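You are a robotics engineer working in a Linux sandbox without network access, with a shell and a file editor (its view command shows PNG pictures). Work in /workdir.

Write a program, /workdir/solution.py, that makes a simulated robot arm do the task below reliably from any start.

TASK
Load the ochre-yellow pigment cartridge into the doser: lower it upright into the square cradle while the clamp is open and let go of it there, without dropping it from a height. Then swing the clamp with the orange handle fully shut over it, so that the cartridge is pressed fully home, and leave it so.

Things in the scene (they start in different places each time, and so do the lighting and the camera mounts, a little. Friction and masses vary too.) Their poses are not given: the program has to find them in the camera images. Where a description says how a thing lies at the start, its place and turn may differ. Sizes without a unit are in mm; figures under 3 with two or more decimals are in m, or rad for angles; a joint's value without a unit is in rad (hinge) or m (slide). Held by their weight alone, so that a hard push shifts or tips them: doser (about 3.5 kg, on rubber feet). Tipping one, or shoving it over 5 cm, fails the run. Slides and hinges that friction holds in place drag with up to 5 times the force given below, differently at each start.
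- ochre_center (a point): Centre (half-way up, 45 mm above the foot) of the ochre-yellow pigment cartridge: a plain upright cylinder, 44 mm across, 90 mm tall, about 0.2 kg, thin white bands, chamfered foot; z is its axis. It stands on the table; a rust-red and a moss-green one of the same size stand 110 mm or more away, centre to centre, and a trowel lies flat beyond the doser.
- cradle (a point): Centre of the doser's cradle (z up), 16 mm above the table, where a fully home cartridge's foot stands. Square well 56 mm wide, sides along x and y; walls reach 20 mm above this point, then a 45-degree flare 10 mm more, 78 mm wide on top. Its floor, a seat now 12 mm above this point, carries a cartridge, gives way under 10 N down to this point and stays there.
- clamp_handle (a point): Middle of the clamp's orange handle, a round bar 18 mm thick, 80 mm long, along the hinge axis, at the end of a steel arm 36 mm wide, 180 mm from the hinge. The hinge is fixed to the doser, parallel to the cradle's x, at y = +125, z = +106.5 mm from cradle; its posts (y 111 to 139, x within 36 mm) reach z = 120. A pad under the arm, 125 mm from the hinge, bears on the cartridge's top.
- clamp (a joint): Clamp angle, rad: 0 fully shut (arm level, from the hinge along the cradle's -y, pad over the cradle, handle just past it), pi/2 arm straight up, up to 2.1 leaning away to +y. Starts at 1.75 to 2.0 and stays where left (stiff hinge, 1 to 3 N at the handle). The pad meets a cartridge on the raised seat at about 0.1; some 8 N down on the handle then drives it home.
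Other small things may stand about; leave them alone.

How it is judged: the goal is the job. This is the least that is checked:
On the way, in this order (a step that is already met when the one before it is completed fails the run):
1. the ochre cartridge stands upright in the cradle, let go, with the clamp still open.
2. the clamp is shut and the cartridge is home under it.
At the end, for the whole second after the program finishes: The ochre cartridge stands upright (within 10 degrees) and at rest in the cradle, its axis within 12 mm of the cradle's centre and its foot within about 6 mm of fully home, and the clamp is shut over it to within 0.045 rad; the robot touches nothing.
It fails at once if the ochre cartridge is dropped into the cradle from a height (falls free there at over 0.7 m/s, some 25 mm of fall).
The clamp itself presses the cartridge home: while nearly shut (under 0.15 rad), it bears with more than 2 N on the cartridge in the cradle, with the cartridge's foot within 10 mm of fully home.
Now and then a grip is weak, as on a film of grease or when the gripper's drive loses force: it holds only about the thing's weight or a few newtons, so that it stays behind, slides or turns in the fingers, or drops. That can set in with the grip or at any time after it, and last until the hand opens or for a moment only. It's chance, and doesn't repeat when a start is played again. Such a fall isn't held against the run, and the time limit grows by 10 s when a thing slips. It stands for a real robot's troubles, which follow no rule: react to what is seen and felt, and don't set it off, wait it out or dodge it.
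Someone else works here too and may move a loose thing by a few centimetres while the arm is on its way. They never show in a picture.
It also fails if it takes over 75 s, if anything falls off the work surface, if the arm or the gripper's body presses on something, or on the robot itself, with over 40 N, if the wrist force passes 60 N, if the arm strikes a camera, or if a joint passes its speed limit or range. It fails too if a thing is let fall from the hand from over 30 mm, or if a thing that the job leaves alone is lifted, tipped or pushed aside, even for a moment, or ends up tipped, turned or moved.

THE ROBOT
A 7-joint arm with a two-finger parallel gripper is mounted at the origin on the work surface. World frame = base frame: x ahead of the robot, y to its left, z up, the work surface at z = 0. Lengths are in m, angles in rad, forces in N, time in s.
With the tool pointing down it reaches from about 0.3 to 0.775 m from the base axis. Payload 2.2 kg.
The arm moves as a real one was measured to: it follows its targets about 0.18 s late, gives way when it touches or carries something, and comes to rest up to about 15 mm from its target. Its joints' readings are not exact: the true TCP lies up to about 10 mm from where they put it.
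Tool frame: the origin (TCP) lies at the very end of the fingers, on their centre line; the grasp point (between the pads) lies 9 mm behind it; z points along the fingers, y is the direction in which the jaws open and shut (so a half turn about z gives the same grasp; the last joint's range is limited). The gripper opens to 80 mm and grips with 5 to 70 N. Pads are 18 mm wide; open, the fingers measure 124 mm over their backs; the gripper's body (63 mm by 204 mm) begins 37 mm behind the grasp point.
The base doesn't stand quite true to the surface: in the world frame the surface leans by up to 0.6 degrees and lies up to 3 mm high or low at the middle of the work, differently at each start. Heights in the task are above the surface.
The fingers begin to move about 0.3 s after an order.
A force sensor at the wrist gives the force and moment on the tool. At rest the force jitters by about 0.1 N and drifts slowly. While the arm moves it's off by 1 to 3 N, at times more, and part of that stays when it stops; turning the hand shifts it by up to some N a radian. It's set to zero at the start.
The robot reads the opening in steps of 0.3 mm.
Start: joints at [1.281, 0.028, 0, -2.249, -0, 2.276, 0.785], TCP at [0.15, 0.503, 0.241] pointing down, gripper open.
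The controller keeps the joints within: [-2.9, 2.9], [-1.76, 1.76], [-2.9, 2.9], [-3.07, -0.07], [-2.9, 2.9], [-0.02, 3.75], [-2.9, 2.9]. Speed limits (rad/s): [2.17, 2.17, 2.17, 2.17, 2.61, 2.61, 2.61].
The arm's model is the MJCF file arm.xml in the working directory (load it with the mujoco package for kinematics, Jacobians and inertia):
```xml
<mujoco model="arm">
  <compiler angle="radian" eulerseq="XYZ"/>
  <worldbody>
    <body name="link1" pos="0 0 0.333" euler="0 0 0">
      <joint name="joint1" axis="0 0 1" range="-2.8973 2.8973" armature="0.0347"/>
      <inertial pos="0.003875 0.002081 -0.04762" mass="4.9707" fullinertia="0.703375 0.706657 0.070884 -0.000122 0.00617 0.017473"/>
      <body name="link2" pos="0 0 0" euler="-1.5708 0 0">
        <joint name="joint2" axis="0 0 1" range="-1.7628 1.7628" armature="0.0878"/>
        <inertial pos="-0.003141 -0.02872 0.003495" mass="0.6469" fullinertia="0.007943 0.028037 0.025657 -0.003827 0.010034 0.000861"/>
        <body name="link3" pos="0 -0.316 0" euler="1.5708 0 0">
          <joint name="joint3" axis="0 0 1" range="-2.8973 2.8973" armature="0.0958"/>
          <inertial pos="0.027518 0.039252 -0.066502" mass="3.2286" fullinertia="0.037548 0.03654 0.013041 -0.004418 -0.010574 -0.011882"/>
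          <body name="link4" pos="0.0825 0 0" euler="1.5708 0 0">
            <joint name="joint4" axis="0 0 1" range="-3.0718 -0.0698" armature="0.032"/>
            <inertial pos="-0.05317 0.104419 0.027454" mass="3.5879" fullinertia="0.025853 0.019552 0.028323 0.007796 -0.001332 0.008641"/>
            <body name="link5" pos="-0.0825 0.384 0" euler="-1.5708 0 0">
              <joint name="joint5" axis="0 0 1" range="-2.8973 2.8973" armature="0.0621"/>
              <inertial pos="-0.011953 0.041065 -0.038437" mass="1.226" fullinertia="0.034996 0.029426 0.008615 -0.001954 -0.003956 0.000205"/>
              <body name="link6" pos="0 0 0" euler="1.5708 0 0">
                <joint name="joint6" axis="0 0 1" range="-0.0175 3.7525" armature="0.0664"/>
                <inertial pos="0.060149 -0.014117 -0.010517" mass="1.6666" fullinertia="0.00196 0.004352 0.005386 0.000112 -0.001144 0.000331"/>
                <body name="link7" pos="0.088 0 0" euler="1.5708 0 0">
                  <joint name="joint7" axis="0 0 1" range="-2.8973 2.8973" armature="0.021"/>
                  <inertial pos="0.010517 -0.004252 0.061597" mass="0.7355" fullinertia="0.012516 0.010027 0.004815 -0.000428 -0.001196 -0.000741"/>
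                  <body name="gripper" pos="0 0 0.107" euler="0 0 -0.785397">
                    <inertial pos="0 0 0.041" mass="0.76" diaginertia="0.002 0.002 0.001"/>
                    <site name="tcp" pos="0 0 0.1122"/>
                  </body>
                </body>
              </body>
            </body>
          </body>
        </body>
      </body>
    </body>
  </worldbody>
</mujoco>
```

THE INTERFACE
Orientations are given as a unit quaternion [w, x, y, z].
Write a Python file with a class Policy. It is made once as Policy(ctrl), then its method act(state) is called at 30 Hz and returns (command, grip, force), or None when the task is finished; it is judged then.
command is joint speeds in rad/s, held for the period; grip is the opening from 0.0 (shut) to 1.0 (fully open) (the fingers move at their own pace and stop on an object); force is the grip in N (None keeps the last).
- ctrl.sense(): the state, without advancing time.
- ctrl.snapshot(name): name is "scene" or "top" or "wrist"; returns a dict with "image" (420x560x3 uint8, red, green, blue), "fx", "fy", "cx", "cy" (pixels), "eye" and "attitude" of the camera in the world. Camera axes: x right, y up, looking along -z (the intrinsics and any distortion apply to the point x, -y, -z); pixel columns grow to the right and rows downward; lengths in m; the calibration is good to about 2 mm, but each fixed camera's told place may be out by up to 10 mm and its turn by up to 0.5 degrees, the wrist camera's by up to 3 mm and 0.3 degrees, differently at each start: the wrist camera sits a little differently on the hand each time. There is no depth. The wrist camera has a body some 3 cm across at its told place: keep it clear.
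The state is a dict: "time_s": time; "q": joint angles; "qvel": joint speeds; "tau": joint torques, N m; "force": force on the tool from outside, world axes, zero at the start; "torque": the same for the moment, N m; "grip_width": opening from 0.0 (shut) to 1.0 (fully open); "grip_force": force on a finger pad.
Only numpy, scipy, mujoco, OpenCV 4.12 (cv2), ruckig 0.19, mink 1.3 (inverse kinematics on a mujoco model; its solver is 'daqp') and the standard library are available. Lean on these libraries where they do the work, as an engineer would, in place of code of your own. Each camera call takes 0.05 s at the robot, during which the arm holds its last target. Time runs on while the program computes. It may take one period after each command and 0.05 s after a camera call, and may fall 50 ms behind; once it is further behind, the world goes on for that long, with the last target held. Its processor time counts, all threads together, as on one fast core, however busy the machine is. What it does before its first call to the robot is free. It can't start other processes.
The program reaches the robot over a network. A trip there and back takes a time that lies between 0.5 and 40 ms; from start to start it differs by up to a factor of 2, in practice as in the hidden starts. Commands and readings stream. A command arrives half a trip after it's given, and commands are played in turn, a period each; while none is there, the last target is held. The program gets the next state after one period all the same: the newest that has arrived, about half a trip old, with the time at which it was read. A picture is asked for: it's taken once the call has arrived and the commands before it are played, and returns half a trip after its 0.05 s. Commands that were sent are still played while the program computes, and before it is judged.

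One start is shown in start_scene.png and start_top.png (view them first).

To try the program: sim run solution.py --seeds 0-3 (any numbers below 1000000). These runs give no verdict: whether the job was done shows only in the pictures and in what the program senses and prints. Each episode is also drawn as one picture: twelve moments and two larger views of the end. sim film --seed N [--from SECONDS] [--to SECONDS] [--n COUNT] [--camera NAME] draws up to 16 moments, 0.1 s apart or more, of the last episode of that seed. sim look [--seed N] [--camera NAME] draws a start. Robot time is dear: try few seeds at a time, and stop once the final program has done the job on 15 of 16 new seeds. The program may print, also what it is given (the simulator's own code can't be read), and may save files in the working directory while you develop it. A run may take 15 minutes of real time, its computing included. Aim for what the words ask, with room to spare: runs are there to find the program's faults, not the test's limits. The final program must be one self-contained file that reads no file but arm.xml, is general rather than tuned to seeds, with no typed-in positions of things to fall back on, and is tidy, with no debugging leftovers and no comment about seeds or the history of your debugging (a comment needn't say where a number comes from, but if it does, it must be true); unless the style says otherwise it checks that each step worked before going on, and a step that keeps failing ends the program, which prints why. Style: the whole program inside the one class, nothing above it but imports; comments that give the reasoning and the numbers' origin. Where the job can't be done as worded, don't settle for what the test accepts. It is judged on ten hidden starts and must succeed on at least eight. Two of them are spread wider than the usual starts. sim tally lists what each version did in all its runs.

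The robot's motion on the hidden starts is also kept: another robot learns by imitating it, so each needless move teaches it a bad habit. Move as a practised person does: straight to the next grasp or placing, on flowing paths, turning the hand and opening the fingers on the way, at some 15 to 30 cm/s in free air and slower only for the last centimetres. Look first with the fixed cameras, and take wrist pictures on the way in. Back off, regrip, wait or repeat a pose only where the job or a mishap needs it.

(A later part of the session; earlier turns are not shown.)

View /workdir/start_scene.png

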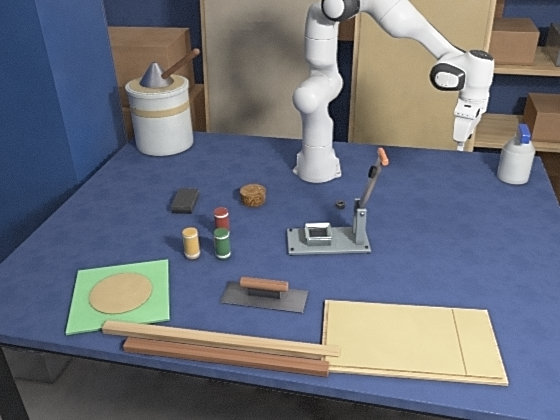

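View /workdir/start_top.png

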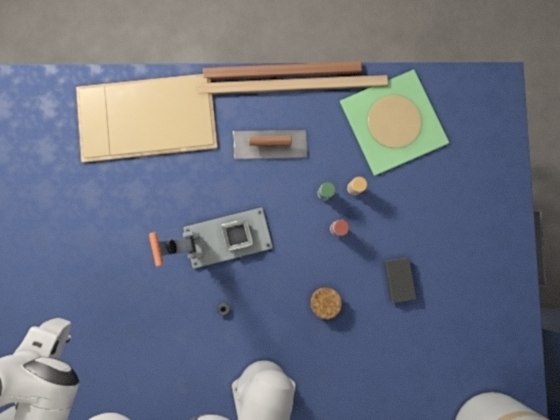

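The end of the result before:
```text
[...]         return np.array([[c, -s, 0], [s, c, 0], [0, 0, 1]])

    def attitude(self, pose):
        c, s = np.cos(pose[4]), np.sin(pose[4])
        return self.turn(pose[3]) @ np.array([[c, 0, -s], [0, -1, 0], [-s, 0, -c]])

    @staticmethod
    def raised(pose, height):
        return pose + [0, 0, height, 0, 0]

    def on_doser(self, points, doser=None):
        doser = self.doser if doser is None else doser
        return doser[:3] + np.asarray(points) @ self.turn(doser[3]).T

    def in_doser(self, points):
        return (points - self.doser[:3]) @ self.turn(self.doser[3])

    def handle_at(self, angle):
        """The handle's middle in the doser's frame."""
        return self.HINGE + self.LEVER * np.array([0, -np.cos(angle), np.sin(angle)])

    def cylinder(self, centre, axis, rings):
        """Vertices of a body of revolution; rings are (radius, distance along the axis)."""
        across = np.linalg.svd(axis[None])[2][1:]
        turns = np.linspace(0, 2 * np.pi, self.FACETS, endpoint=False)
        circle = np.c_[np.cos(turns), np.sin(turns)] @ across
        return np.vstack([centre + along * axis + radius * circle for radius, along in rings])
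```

View /workdir/pics/m1.png

```bash
cd /workdir && sim film --seed 1006 --from 4.0 --to 9 --n 16 --camera wrist; sed -n 285,660p solution.py
```

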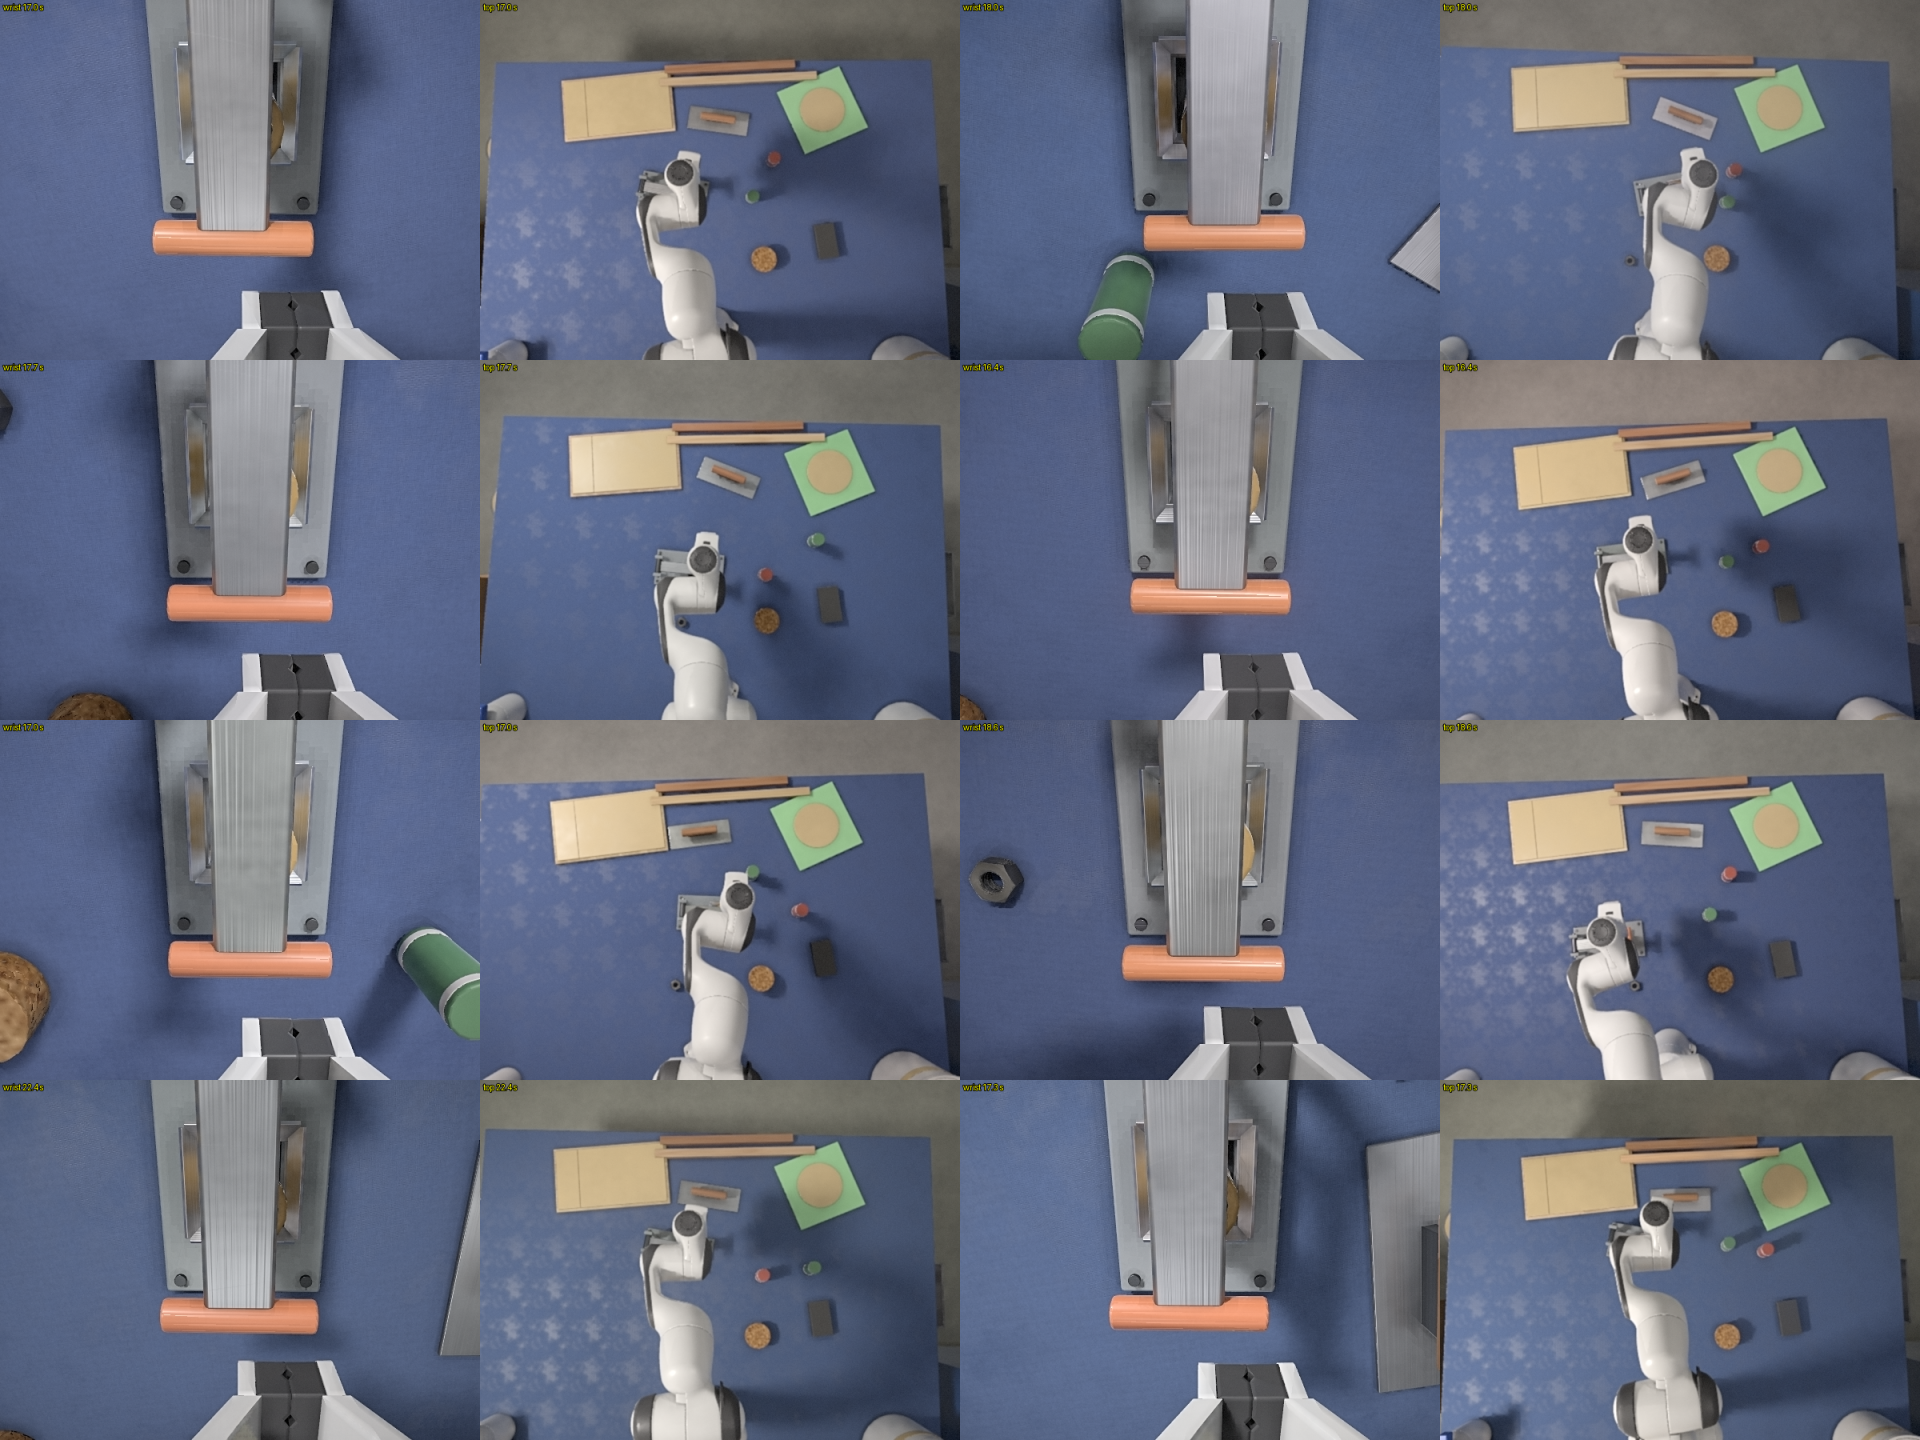

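```text
picture: /workdir/pics/part_0_1006.png
        """Goes over the handle and pushes it round until the pad meets the cartridge.

        With check_load it looks on the way up whether the cartridge stands in the cradle, and returns
        False if it doesn't.
        """
        at = lambda point: np.r_[self.on_doser(point), self.hand_yaw(), 0]
        angle = self.clamp
        start = self.fingertip_at(angle)
        # The run-up lies 30 mm behind the handle, and a little high so that the first touch bears
        # down on the doser rather than lifting it.
        run_up = start + [0, 0.03 * np.sin(angle), max(0.03 * np.cos(angle), 0.011)]
        here = self.in_doser(self.pose[:3])
        top = max(start[2] + 0.055, here[2])
        arc = [self.fingertip_at(a) for a in np.linspace(angle, 0.06, 14)]
        corners = [self.raised(self.pose, min(0.08, top - here[2])), at([0, min(here[1] + 0.04, run_up[1]), top]),
                   at([0, run_up[1], top]), at(run_up)] + [at(point) for point in arc]
        arc_length = np.linalg.norm(np.diff(arc, axis=0), axis=1).sum()
        for left in self.glide(corners):
            yield self.command()
            # From 40 mm above its top, the cartridge and the plate's near edge are both in view.
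            if check_load and self.in_doser(self.tcp)[2] > self.SEAT + self.LENGTH + 0.04:
                check_load = False
                shot = self.picture("wrist")
                self.look_at_doser(shot)
                self.centre, self.axis = self.on_doser([0, 0, self.SEAT + self.LENGTH / 2]), self.UP
                if not (self.look_at_cartridge(shot) and self.seated()):
                    self.report("the cartridge doesn't stand in the cradle")
                    return False
                self.grip = 0.0
            self.touching = left < arc_length + 0.01
            # Slower for meeting the handle, brisk round the arc, and slow again for meeting the cartridge.
            if left > arc_length - 0.03:
                self.pace = self.easing(left - arc_length - 0.05, 0.13)
            else:
                self.pace = min(0.17, self.easing(left - 0.005, 0.05))
            # Twice the most that the hinge may drag (5 times 3 N).
            if np.linalg.norm(self.force) > 30:
                raise RuntimeError("the clamp is blocked")
        return True

    def press(self):
        """Presses the handle down to its stop and withdraws; returns whether the clamp is shut."""
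        shut_z = self.on_doser(self.fingertip_at(0))[2]
        heights, stopped = [], False
        # The arm is a spring of about 0.7 N/mm, so sinking the target ramps the force up.
        for _ in range(round(3.5 / self.DT)):
            self.pose[2] -= 0.04 * self.DT
            # Giving way sideways keeps the press from shoving the doser.
            self.pose[:2] += 0.002 * self.DT * self.force[:2]
            yield self.command()
            heights.append(self.tcp[2])
            # The seat travels some 17 mm at the handle, so a standstill of 8 periods (7 N more) in the
            # last 7 mm is the stop. The cap of 45 N is over five times the task's 8 N, and well
            # below the wrist's limit of 60 N.
            still = len(heights) > 8 and heights[-9] - heights[-1] < 0.0008
            stopped = still and self.tcp[2] < shut_z + 0.007 and self.force[2] > 14
            if stopped or self.force[2] > 45 or self.tcp[2] < shut_z - 0.015:
                break
        for _ in self.glide([np.r_[self.tcp + 0.06 * self.UP, self.pose[3:]]]):
            yield self.command()
        self.touching = False
        yield from self.hold(0.6, lambda: self.tcp[2] > self.pose[2] - 0.01)
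        for name in ("wrist", "scene"):
            angle = self.find_handle(self.picture(name), np.arange(-0.06, 2.1, 0.02))
            if angle is not None:
                self.clamp = max(angle, 0.12)
                # Touch is the finer measure; the picture rules out a handle left behind or sprung back.
                return stopped and angle < 0.045
        raise RuntimeError("the clamp's handle isn't to be seen")

    def take_stock(self):
        """After a mishap: draws the hand back, straightens it and finds the cartridge again."""
        self.stay_here()
        self.grip, self.touching = 1.0, False
        if self.holding():
            yield from self.let_go()
        # The hand turns only once its fingers are above the cartridges.
        clear = np.r_[self.pose[:2], max(self.pose[2] + 0.02, 0.18), self.pose[3:]]
        corners = [self.raised(clear, -0.02), clear, np.r_[clear[:3], self.hand_yaw(), 0]]
        for _ in range(5):
            yield from self.go(corners)
            for name in ("wrist", "top", "scene"):
                shot = self.picture(name)
                found = self.find_cartridge(shot)
                if found:
                    break
            else:
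                # A wider view, with the arm out of the top camera's way.
                corners = [np.r_[0.9 * self.pose[:2], 0.36, self.pose[3:]]]
                continue
            before, (self.centre, self.axis) = self.centre, found
            if name == "wrist":
                self.look_at_doser(shot)
                self.look_at_others(shot)
            standing = self.axis[2] > 0.95
            if name == "wrist" and standing:
                return
            # A fallen cartridge must lie still, and be seen from close by to tell foot from top.
            if name == "wrist" and np.linalg.norm(self.centre - before) < 0.005:
                self.report("the cartridge has fallen over")
                return
            view = np.r_[self.centre[:2], 0.15, self.hand_yaw(), 0]
            view[:2] -= 0.02 * self.attitude(view)[:2, 0]
            while self.clearance(view) < 0.015 and view[2] < 0.36:
                view[2] += 0.03
            corners = self.past_clamp(view) + [np.r_[view[:2], max(view[2], self.pose[2]), view[3:]], view]
        raise RuntimeError("the ochre cartridge can't be found")

    def holding(self):
        return abs(self.width - 2 * self.RADIUS) < 0.006

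    def firm(self):
        return self.state["grip_force"] > 0.6 * self.GRIP_FORCE

    def seated(self):
        x, y, z = self.in_doser(self.centre)
        return self.axis[2] > np.cos(0.17) and max(abs(x), abs(y)) < 0.012 and z < self.LENGTH / 2 + 0.022

    # ------------------------------------------------------------------ planning

    def hand_yaw(self):
        """Jaws along the hinge keep the gripper's long body clear of the clamp's posts."""
        return self.doser[3] + np.pi / 2

    def fingertip_at(self, angle):
        """The TCP, in the doser's frame, for pushing the handle at a clamp angle.

        The finger's flank meets the handle from behind (9 mm of bar and 9 mm of half a finger),
        and as the clamp comes down the bar rolls under the tip's edge without sliding.
        """
        back = np.interp(angle, [0, 0.5, 1.0], [0.006, 0.013, 0.018])
        up = np.interp(angle, [0, 0.5, 1.0, 1.4], [0.008, 0.007, -0.001, -0.008])
        return self.handle_at(angle) + [0, back, up]

    def past_clamp(self, goal):
        """Corners for a way that passes the clamp: clear of the robot's base, and over the handle if near it."""
        start, handle = self.pose, self.on_doser(self.handle_at(self.clamp))
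        length = np.linalg.norm((goal - start)[:2]) + 1e-9
        share = (handle - start[:3])[:2] @ (goal - start)[:2] / length ** 2
        if not 0 < share < 1:
            return []
        corners = np.array([start + np.clip(share + step / length, 0.03, 0.9) * (goal - start) for step in (-0.2, 0.2)])
        # With both corners 0.41 m out, the curve between them stays about 0.35 m from the base axis.
        corners[:, :2] *= np.maximum(1, 0.41 / np.linalg.norm(corners[:, :2], axis=1, keepdims=True))
        # Half the gripper's body and half the handle make 142 mm; the rest is for errors.
        near = np.linalg.norm(np.linspace(*corners)[:, :2] - handle[:2], axis=1).min() < 0.2
        corners[:, 2] = handle[2] + 0.06 if near else max(start[2], 0.22)
        return list(corners)

    def grasp_pose(self, yaw, lean):
        inward = self.attitude([0, 0, 0, yaw, lean])[:, 2]
        pads = self.centre + self.axis * (self.LENGTH / 2 - self.GRASP_DEPTH)
        return np.r_[pads + self.PAD_BACK * inward, yaw, lean]

    def plan_grasp(self, like=None):
        """The hand's pose for gripping the cartridge; `like` is a plan that only needs refreshing."""
        tilt, heading = np.arccos(self.axis[2]), np.arctan2(self.axis[1], self.axis[0])
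        if (tilt < 0.3) if like is None else (like[4] == 0):
            # Standing: the yaw needed at the cradle, or the nearest that keeps the fingers clear.
            yaw = self.hand_yaw() if like is None else like[3]
            return next(pose for pose in self.roomiest([self.grasp_pose(yaw + turn, 0) for turn in self.DODGES])
                        if pose[3] == yaw or self.rehearse(self.ik.q, self.pose, pose) is not None)
        if like is not None:
            return self.grasp_pose(like[3] + (heading - like[3] + np.pi / 2) % np.pi - np.pi / 2, like[4])
        # Fallen: the hand leans over its top end here, and the other way at the cradle, sharing the
        # quarter turn so that neither the gripper's body nor the camera comes down to the table.
        poses = [self.grasp_pose(yaw, side * min(lean, tilt)) for lean in (0.85, 0.7, 0.55, 0.4, 0.2)
                 for side in (-1, 1) for yaw in self.yaws(heading + np.pi * (side < 0))]
        for pose in self.roomiest(poses):
            q = self.rehearse(self.ik.q, self.pose, pose) if self.clearance(pose) > 0 else None
            tool = self.attitude(pose)
            held = ((self.centre - pose[:3]) @ tool, self.axis @ tool)
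            if q is not None and self.plan_placing(q, pose, held) is not None:
                return pose
        raise RuntimeError("the fallen cartridge lies where the hand can't get at it")

    def seat_pose(self, yaw, lean, held):
        foot = self.attitude([0, 0, 0, yaw, lean]) @ (held[0] - held[1] * self.LENGTH / 2)
        return np.r_[self.on_doser([0, 0, self.SEAT]) - foot, yaw, lean]

    def plan_placing(self, q, start, held):
        """The hand's pose with the held cartridge upright on the seat, or None if there is none."""
        lean = np.arctan2(-held[1][0], -held[1][2])
        if abs(lean) < 0.2:
            return self.seat_pose(self.hand_yaw(), 0, held)
        # A leaning wrist must lean away from the clamp.
        away = self.hand_yaw() + np.pi * (lean > 0)
        poses = [self.seat_pose(yaw, lean, held) for turn in (0, 0.5, -0.5, 1.0, -1.0)
                 for yaw in self.yaws(away + turn)]
        return next((pose for pose in self.roomiest(poses)
                     if self.clearance(pose) > 0 and self.rehearse(q, start, pose) is not None), None)

    def aim_at_seat(self, plan):
        """The planned placing, corrected for the latest view of the doser and the cartridge in hand."""
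        error = np.arctan2(-self.held[1][0], -self.held[1][2]) - plan[4]
        # The first 3 degrees may be the camera's error, and a cartridge rights itself from them.
        return self.seat_pose(plan[3], plan[4] + np.clip(error - np.clip(error, -0.05, 0.05), -0.2, 0.2), self.held)

    def yaws(self, heading):
        """The two ways of turning the hand to a heading, the shorter first."""
        turn = (heading - self.pose[3] + np.pi) % (2 * np.pi) - np.pi
        return self.pose[3] + turn, self.pose[3] + turn - np.copysign(2 * np.pi, turn)

    def roomiest(self, poses):
        """Poses by their clearance; those with 12 mm or more keep their order."""
        return sorted(poses, key=lambda pose: -min(self.clearance(pose), 0.012))

    def clearance(self, pose):
        """The hand's least distance from the doser, the other cartridges and the clutter."""
        points = pose[:3] + self.HAND @ self.attitude(pose).T
        local = self.in_doser(points)
        # The plate, the cradle, the posts, and the space that the open clamp may take up.
        boxes = [(self.PLATE[0], self.PLATE[-1]), ([-0.041, -0.041, -0.01], [0.041, 0.041, self.RIM]),
                 ([-0.04, 0.111, -0.01], [0.04, 0.139, 0.12]), ([-0.04, 0.115, 0.1], [0.04, 0.22, 0.295])]
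        gaps = [np.maximum(low - local, local - high).max(1) for low, high in boxes]
        # The other cartridges count as 5 mm stouter, for the arm's sway.
        gaps += [np.maximum(np.linalg.norm((points - other)[:, :2], axis=1) - self.RADIUS - 0.005,
                            points[:, 2] - other[2] - self.LENGTH / 2) for _, other in self.others]
        # The clutter was mapped by the top camera, whose error shows in where it saw the doser.
        points = points - (self.doser - self.top_doser)[:3]
        below = self.project(self.top, points * [1, 1, 0] + 0.02 * self.UP)
        # Unknown clutter is taken to be 50 mm tall. The fingers go where the cartridge is in any case.
        clutter = np.maximum(self.sample(self.free_space, below[None])[0] - 0.003, points[:, 2] - 0.05)
        gaps.append(np.where(self.HAND[:, 2] > -0.04, np.inf, np.minimum(clutter, points[:, 2])))
        return np.min(gaps)

    def rehearse(self, q, start, end):
        """The joints after going from start up, across and down to end, or None if out of range."""
        trial = mink.Configuration(self.model, q)
        for share in np.r_[np.linspace(0, 1, 20), 1, 1, 1]:
            pose = self.raised(start + share * (end - start), 0.1 * np.sin(np.pi * share))
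            self.solve(trial, pose[:3], self.attitude(pose), 0.3)
        return trial.q if np.linalg.norm(self.reach_task.compute_error(trial)) < 0.01 else None

    # ------------------------------------------------------------------ motion

    def solve(self, configuration, position, attitude, period):
        self.reach_task.set_target(mink.SE3.from_rotation_and_translation(mink.SO3.from_matrix(attitude), position))
        rates = mink.solve_ik(configuration, [self.reach_task, self.elbow_task], period, "daqp",
                              damping=2e-5, limits=self.limits)
        configuration.integrate_inplace(rates, period)
        return rates

    def command(self):
        """One period's command towards self.pose."""
        # Slow integral action takes out sag and stiction. It compares the arm with a lagged copy of
        # the pose, fades out at speed, where that copy is too rough, and doesn't fight a contact.
        gap = self.pose - self.lagged
        self.lagged += gap * self.DT / self.LAG
        error = np.r_[(self.lagged[:3] - self.tcp) * (not self.touching),
                      Rotation.from_matrix(self.attitude(self.lagged) @ self.tool.T).as_rotvec()]
        speed = np.linalg.norm(gap * self.METRIC) / self.LAG
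        bound = np.repeat([0.006, 0.03], 3)
        self.trim += 1.7 * self.DT * np.clip(error, -bound, bound) / (1 + (speed / 0.07) ** 2)
        self.trim = np.clip(self.trim, -3 * bound, 3 * bound)
        attitude = Rotation.from_rotvec(self.trim[3:]).as_matrix() @ self.attitude(self.pose)
        rates = self.rates = self.solve(self.ik, self.pose[:3] + self.trim[:3], attitude, self.DT)
        # Each joint's target leads by what its friction takes up, in the direction of travel.
        change = 0.4 * (self.STICTION * np.tanh(rates / 0.03) - self.breakaway)
        self.breakaway += change
        return np.clip(rates + change / self.DT, -1.8, 1.8), self.grip, self.GRIP_FORCE

    def glide(self, corners):
        """Moves self.pose along a smooth curve that cuts the given corners, a period per step.

        Yields the distance left. Meanwhile the caller may set self.pace, the speed, and
        self.shift, an offset that the rest of the curve takes on smoothly.
        """
        corners = np.vstack([self.pose, *corners])
        degree = min(2, len(corners) - 1)
        knots = np.r_[[0] * degree, np.linspace(0, 1, len(corners) - degree + 1), [1] * degree]
        curve = BSpline(knots, corners, degree)(np.linspace(0, 1, 300))
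        run = np.r_[0, np.cumsum(np.linalg.norm(np.diff(curve, axis=0) * self.METRIC, axis=1) + 1e-9)]
        self.shift, self.pace = np.zeros(5), self.CRUISE
        # Axis 0 is the distance along the curve, the others are the offset.
        timing, now, after = ruckig.Ruckig(6, self.DT), ruckig.InputParameter(6), ruckig.OutputParameter(6)
        now.synchronization = ruckig.Synchronization.No
        now.max_acceleration, now.max_jerk = [0.8, *0.6 / self.METRIC], [8.0, *8.0 / self.METRIC]
        result = ruckig.Result.Working
        while result == ruckig.Result.Working:
            now.target_position = [run[-1], *self.shift]
            # Where the wrist must swing round fast, the pace drops to keep the joints near 1 rad/s.
            joint_pace = max(now.current_velocity[0], 0.05) / max(np.abs(self.rates).max(), 0.1)
            now.max_velocity = [max(min(self.pace, joint_pace), 0.005), *0.12 / self.METRIC]
            result = timing.update(now, after)
            after.pass_to_input(now)
            distance, *offset = after.new_position
            self.pose = np.array([np.interp(distance, run, column) for column in curve.T]) + offset
            yield run[-1] - distance

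    def easing(self, left, slow):
        """The pace from which gentle braking comes down to `slow` in the distance left."""
        return min(self.CRUISE, np.sqrt(slow ** 2 + 2 * 0.22 * max(left, 0)))

    def go(self, corners):
        for _ in self.glide(corners):
            yield self.command()
        yield from self.hold(self.LAG)

    def hold(self, seconds, until=lambda: False):
        for _ in range(round(seconds / self.DT)):
            if until():
                break
            yield self.command()
        return until()

    def stay_here(self):
        """Drops the lead that the target has over the arm, so that the arm stops where it is."""
        self.pose[:3] = self.lagged[:3] = self.tcp

    # ------------------------------------------------------------------ finding things

    def survey(self):
        """Finds everything in one picture from the top camera."""
        top = self.top = self.picture("top")
        self.doser = self.top_doser = self.find_doser(top)
        self.clamp = self.find_handle(top, np.arange(1.6, 2.15, 0.02))
        if self.clamp is None:
            # Then the push starts behind the clamp's widest opening.
            self.clamp = 2.1
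        found = self.find_cartridge(top, fallen=False)
        if not found:
            raise RuntimeError("the ochre cartridge isn't to be seen")
        self.centre, self.axis = found
        self.others = [(name, np.r_[place[:2], self.LENGTH / 2])
                       for name in ("red", "green") for place in self.blobs(top, name, 0.07)]
        # The distance to anything that isn't bare table, the doser or the ochre cartridge.
        bare = cv2.morphologyEx(self.colour(top, "table"), cv2.MORPH_CLOSE, np.ones((3, 3)))
        cartridge = self.cylinder(self.centre, self.UP, [(0.03, -0.05), (0.03, 0.05)])
        for known in (self.on_doser(self.PLATE * 1.15), cartridge):
            cv2.fillConvexPoly(bare, cv2.convexHull(self.project(top, known).astype(np.int32)), 255)
        self.free_space = cv2.distanceTransform(bare, cv2.DIST_L2, 3) * np.float32(top["eye"][2] / top["fx"])

    def find_doser(self, shot):
        """The cradle is a dark square in a bright rim on a grey plate; the plate gives the turn."""
        grey = self.colour(shot, "grey").astype(np.float32) / 255
        value = shot["hsv"][..., 2].astype(np.float32)
        per_metre = shot["fx"] / shot["eye"][2]
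        well, wall, rim, plate = (int(size * per_metre) | 1 for size in (0.04, 0.06, 0.085, 0.11))
        total = lambda image, size: cv2.boxFilter(image, -1, (size, size), normalize=False)
        ring = (total(value, rim) - total(value, wall)) / (rim ** 2 - wall ** 2)
        score = (ring - total(value, well) / well ** 2) * (total(grey, plate) > 0.75 * plate ** 2)
        patch = np.array([[[x, y, self.PLATE[-1, 2]] for x in np.arange(-0.09, 0.091, 0.01)]
                          for y in np.arange(-0.12, 0.181, 0.01)])
        on_plate = ((patch >= self.PLATE[0]) & (patch <= self.PLATE[-1])).all(-1)
        fits = []
        # Dark parts of the robot score well too, so the best spots are tried until a plate fits.
        for _ in range(15):
            pixel = cv2.minMaxLoc(score)[3]
            cv2.circle(score, pixel, plate, 0, -1)
            x, y, _ = self.at_height(shot, pixel, self.CRADLE_Z + self.SEAT)
            if self.REACH[0] < np.hypot(x, y) < self.REACH[1]:
                poses = [np.array([x, y, self.CRADLE_Z, yaw]) for yaw in np.radians(np.arange(-180, 180, 5))]
                greys = [self.sample(grey, self.project(shot, self.on_doser(patch, pose))) for pose in poses]
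                matches = [np.sum(seen * (2 * on_plate - 1)) for seen in greys]
                fits.append(self.fit_doser(shot, poses[np.argmax(matches)], 0.02))
                if fits[-1][1] > 0.65:
                    break
        pose, support = max(fits, key=lambda fit: fit[1], default=(None, 0))
        if support < 0.4:
            raise RuntimeError("the doser isn't to be seen")
        return pose

    def fit_doser(self, shot, guess, reach):
        # Opening the mask removes the thin grey fringe where a warm colour meets the blue table.
        grey = cv2.morphologyEx(self.colour(shot, "grey"), cv2.MORPH_OPEN, np.ones((5, 5)))
        return self.fit_outline(shot, lambda pose: self.on_doser(self.PLATE, pose), guess,
                                [reach, reach, shot["height_spread"], 0.1], grey, self.colour(shot, "table"), reach)

    def look_at_doser(self, shot):
        # The top camera's error and the joints' may add up to over 30 mm; later looks differ little.
        for reach in (0.045 if self.doser is self.top_doser else 0.015, 0.06):
            pose, support = self.fit_doser(shot, self.doser, reach)
            if support > 0.5:
                self.doser = pose
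                return
```

View /workdir/pics/part_0_1006.png

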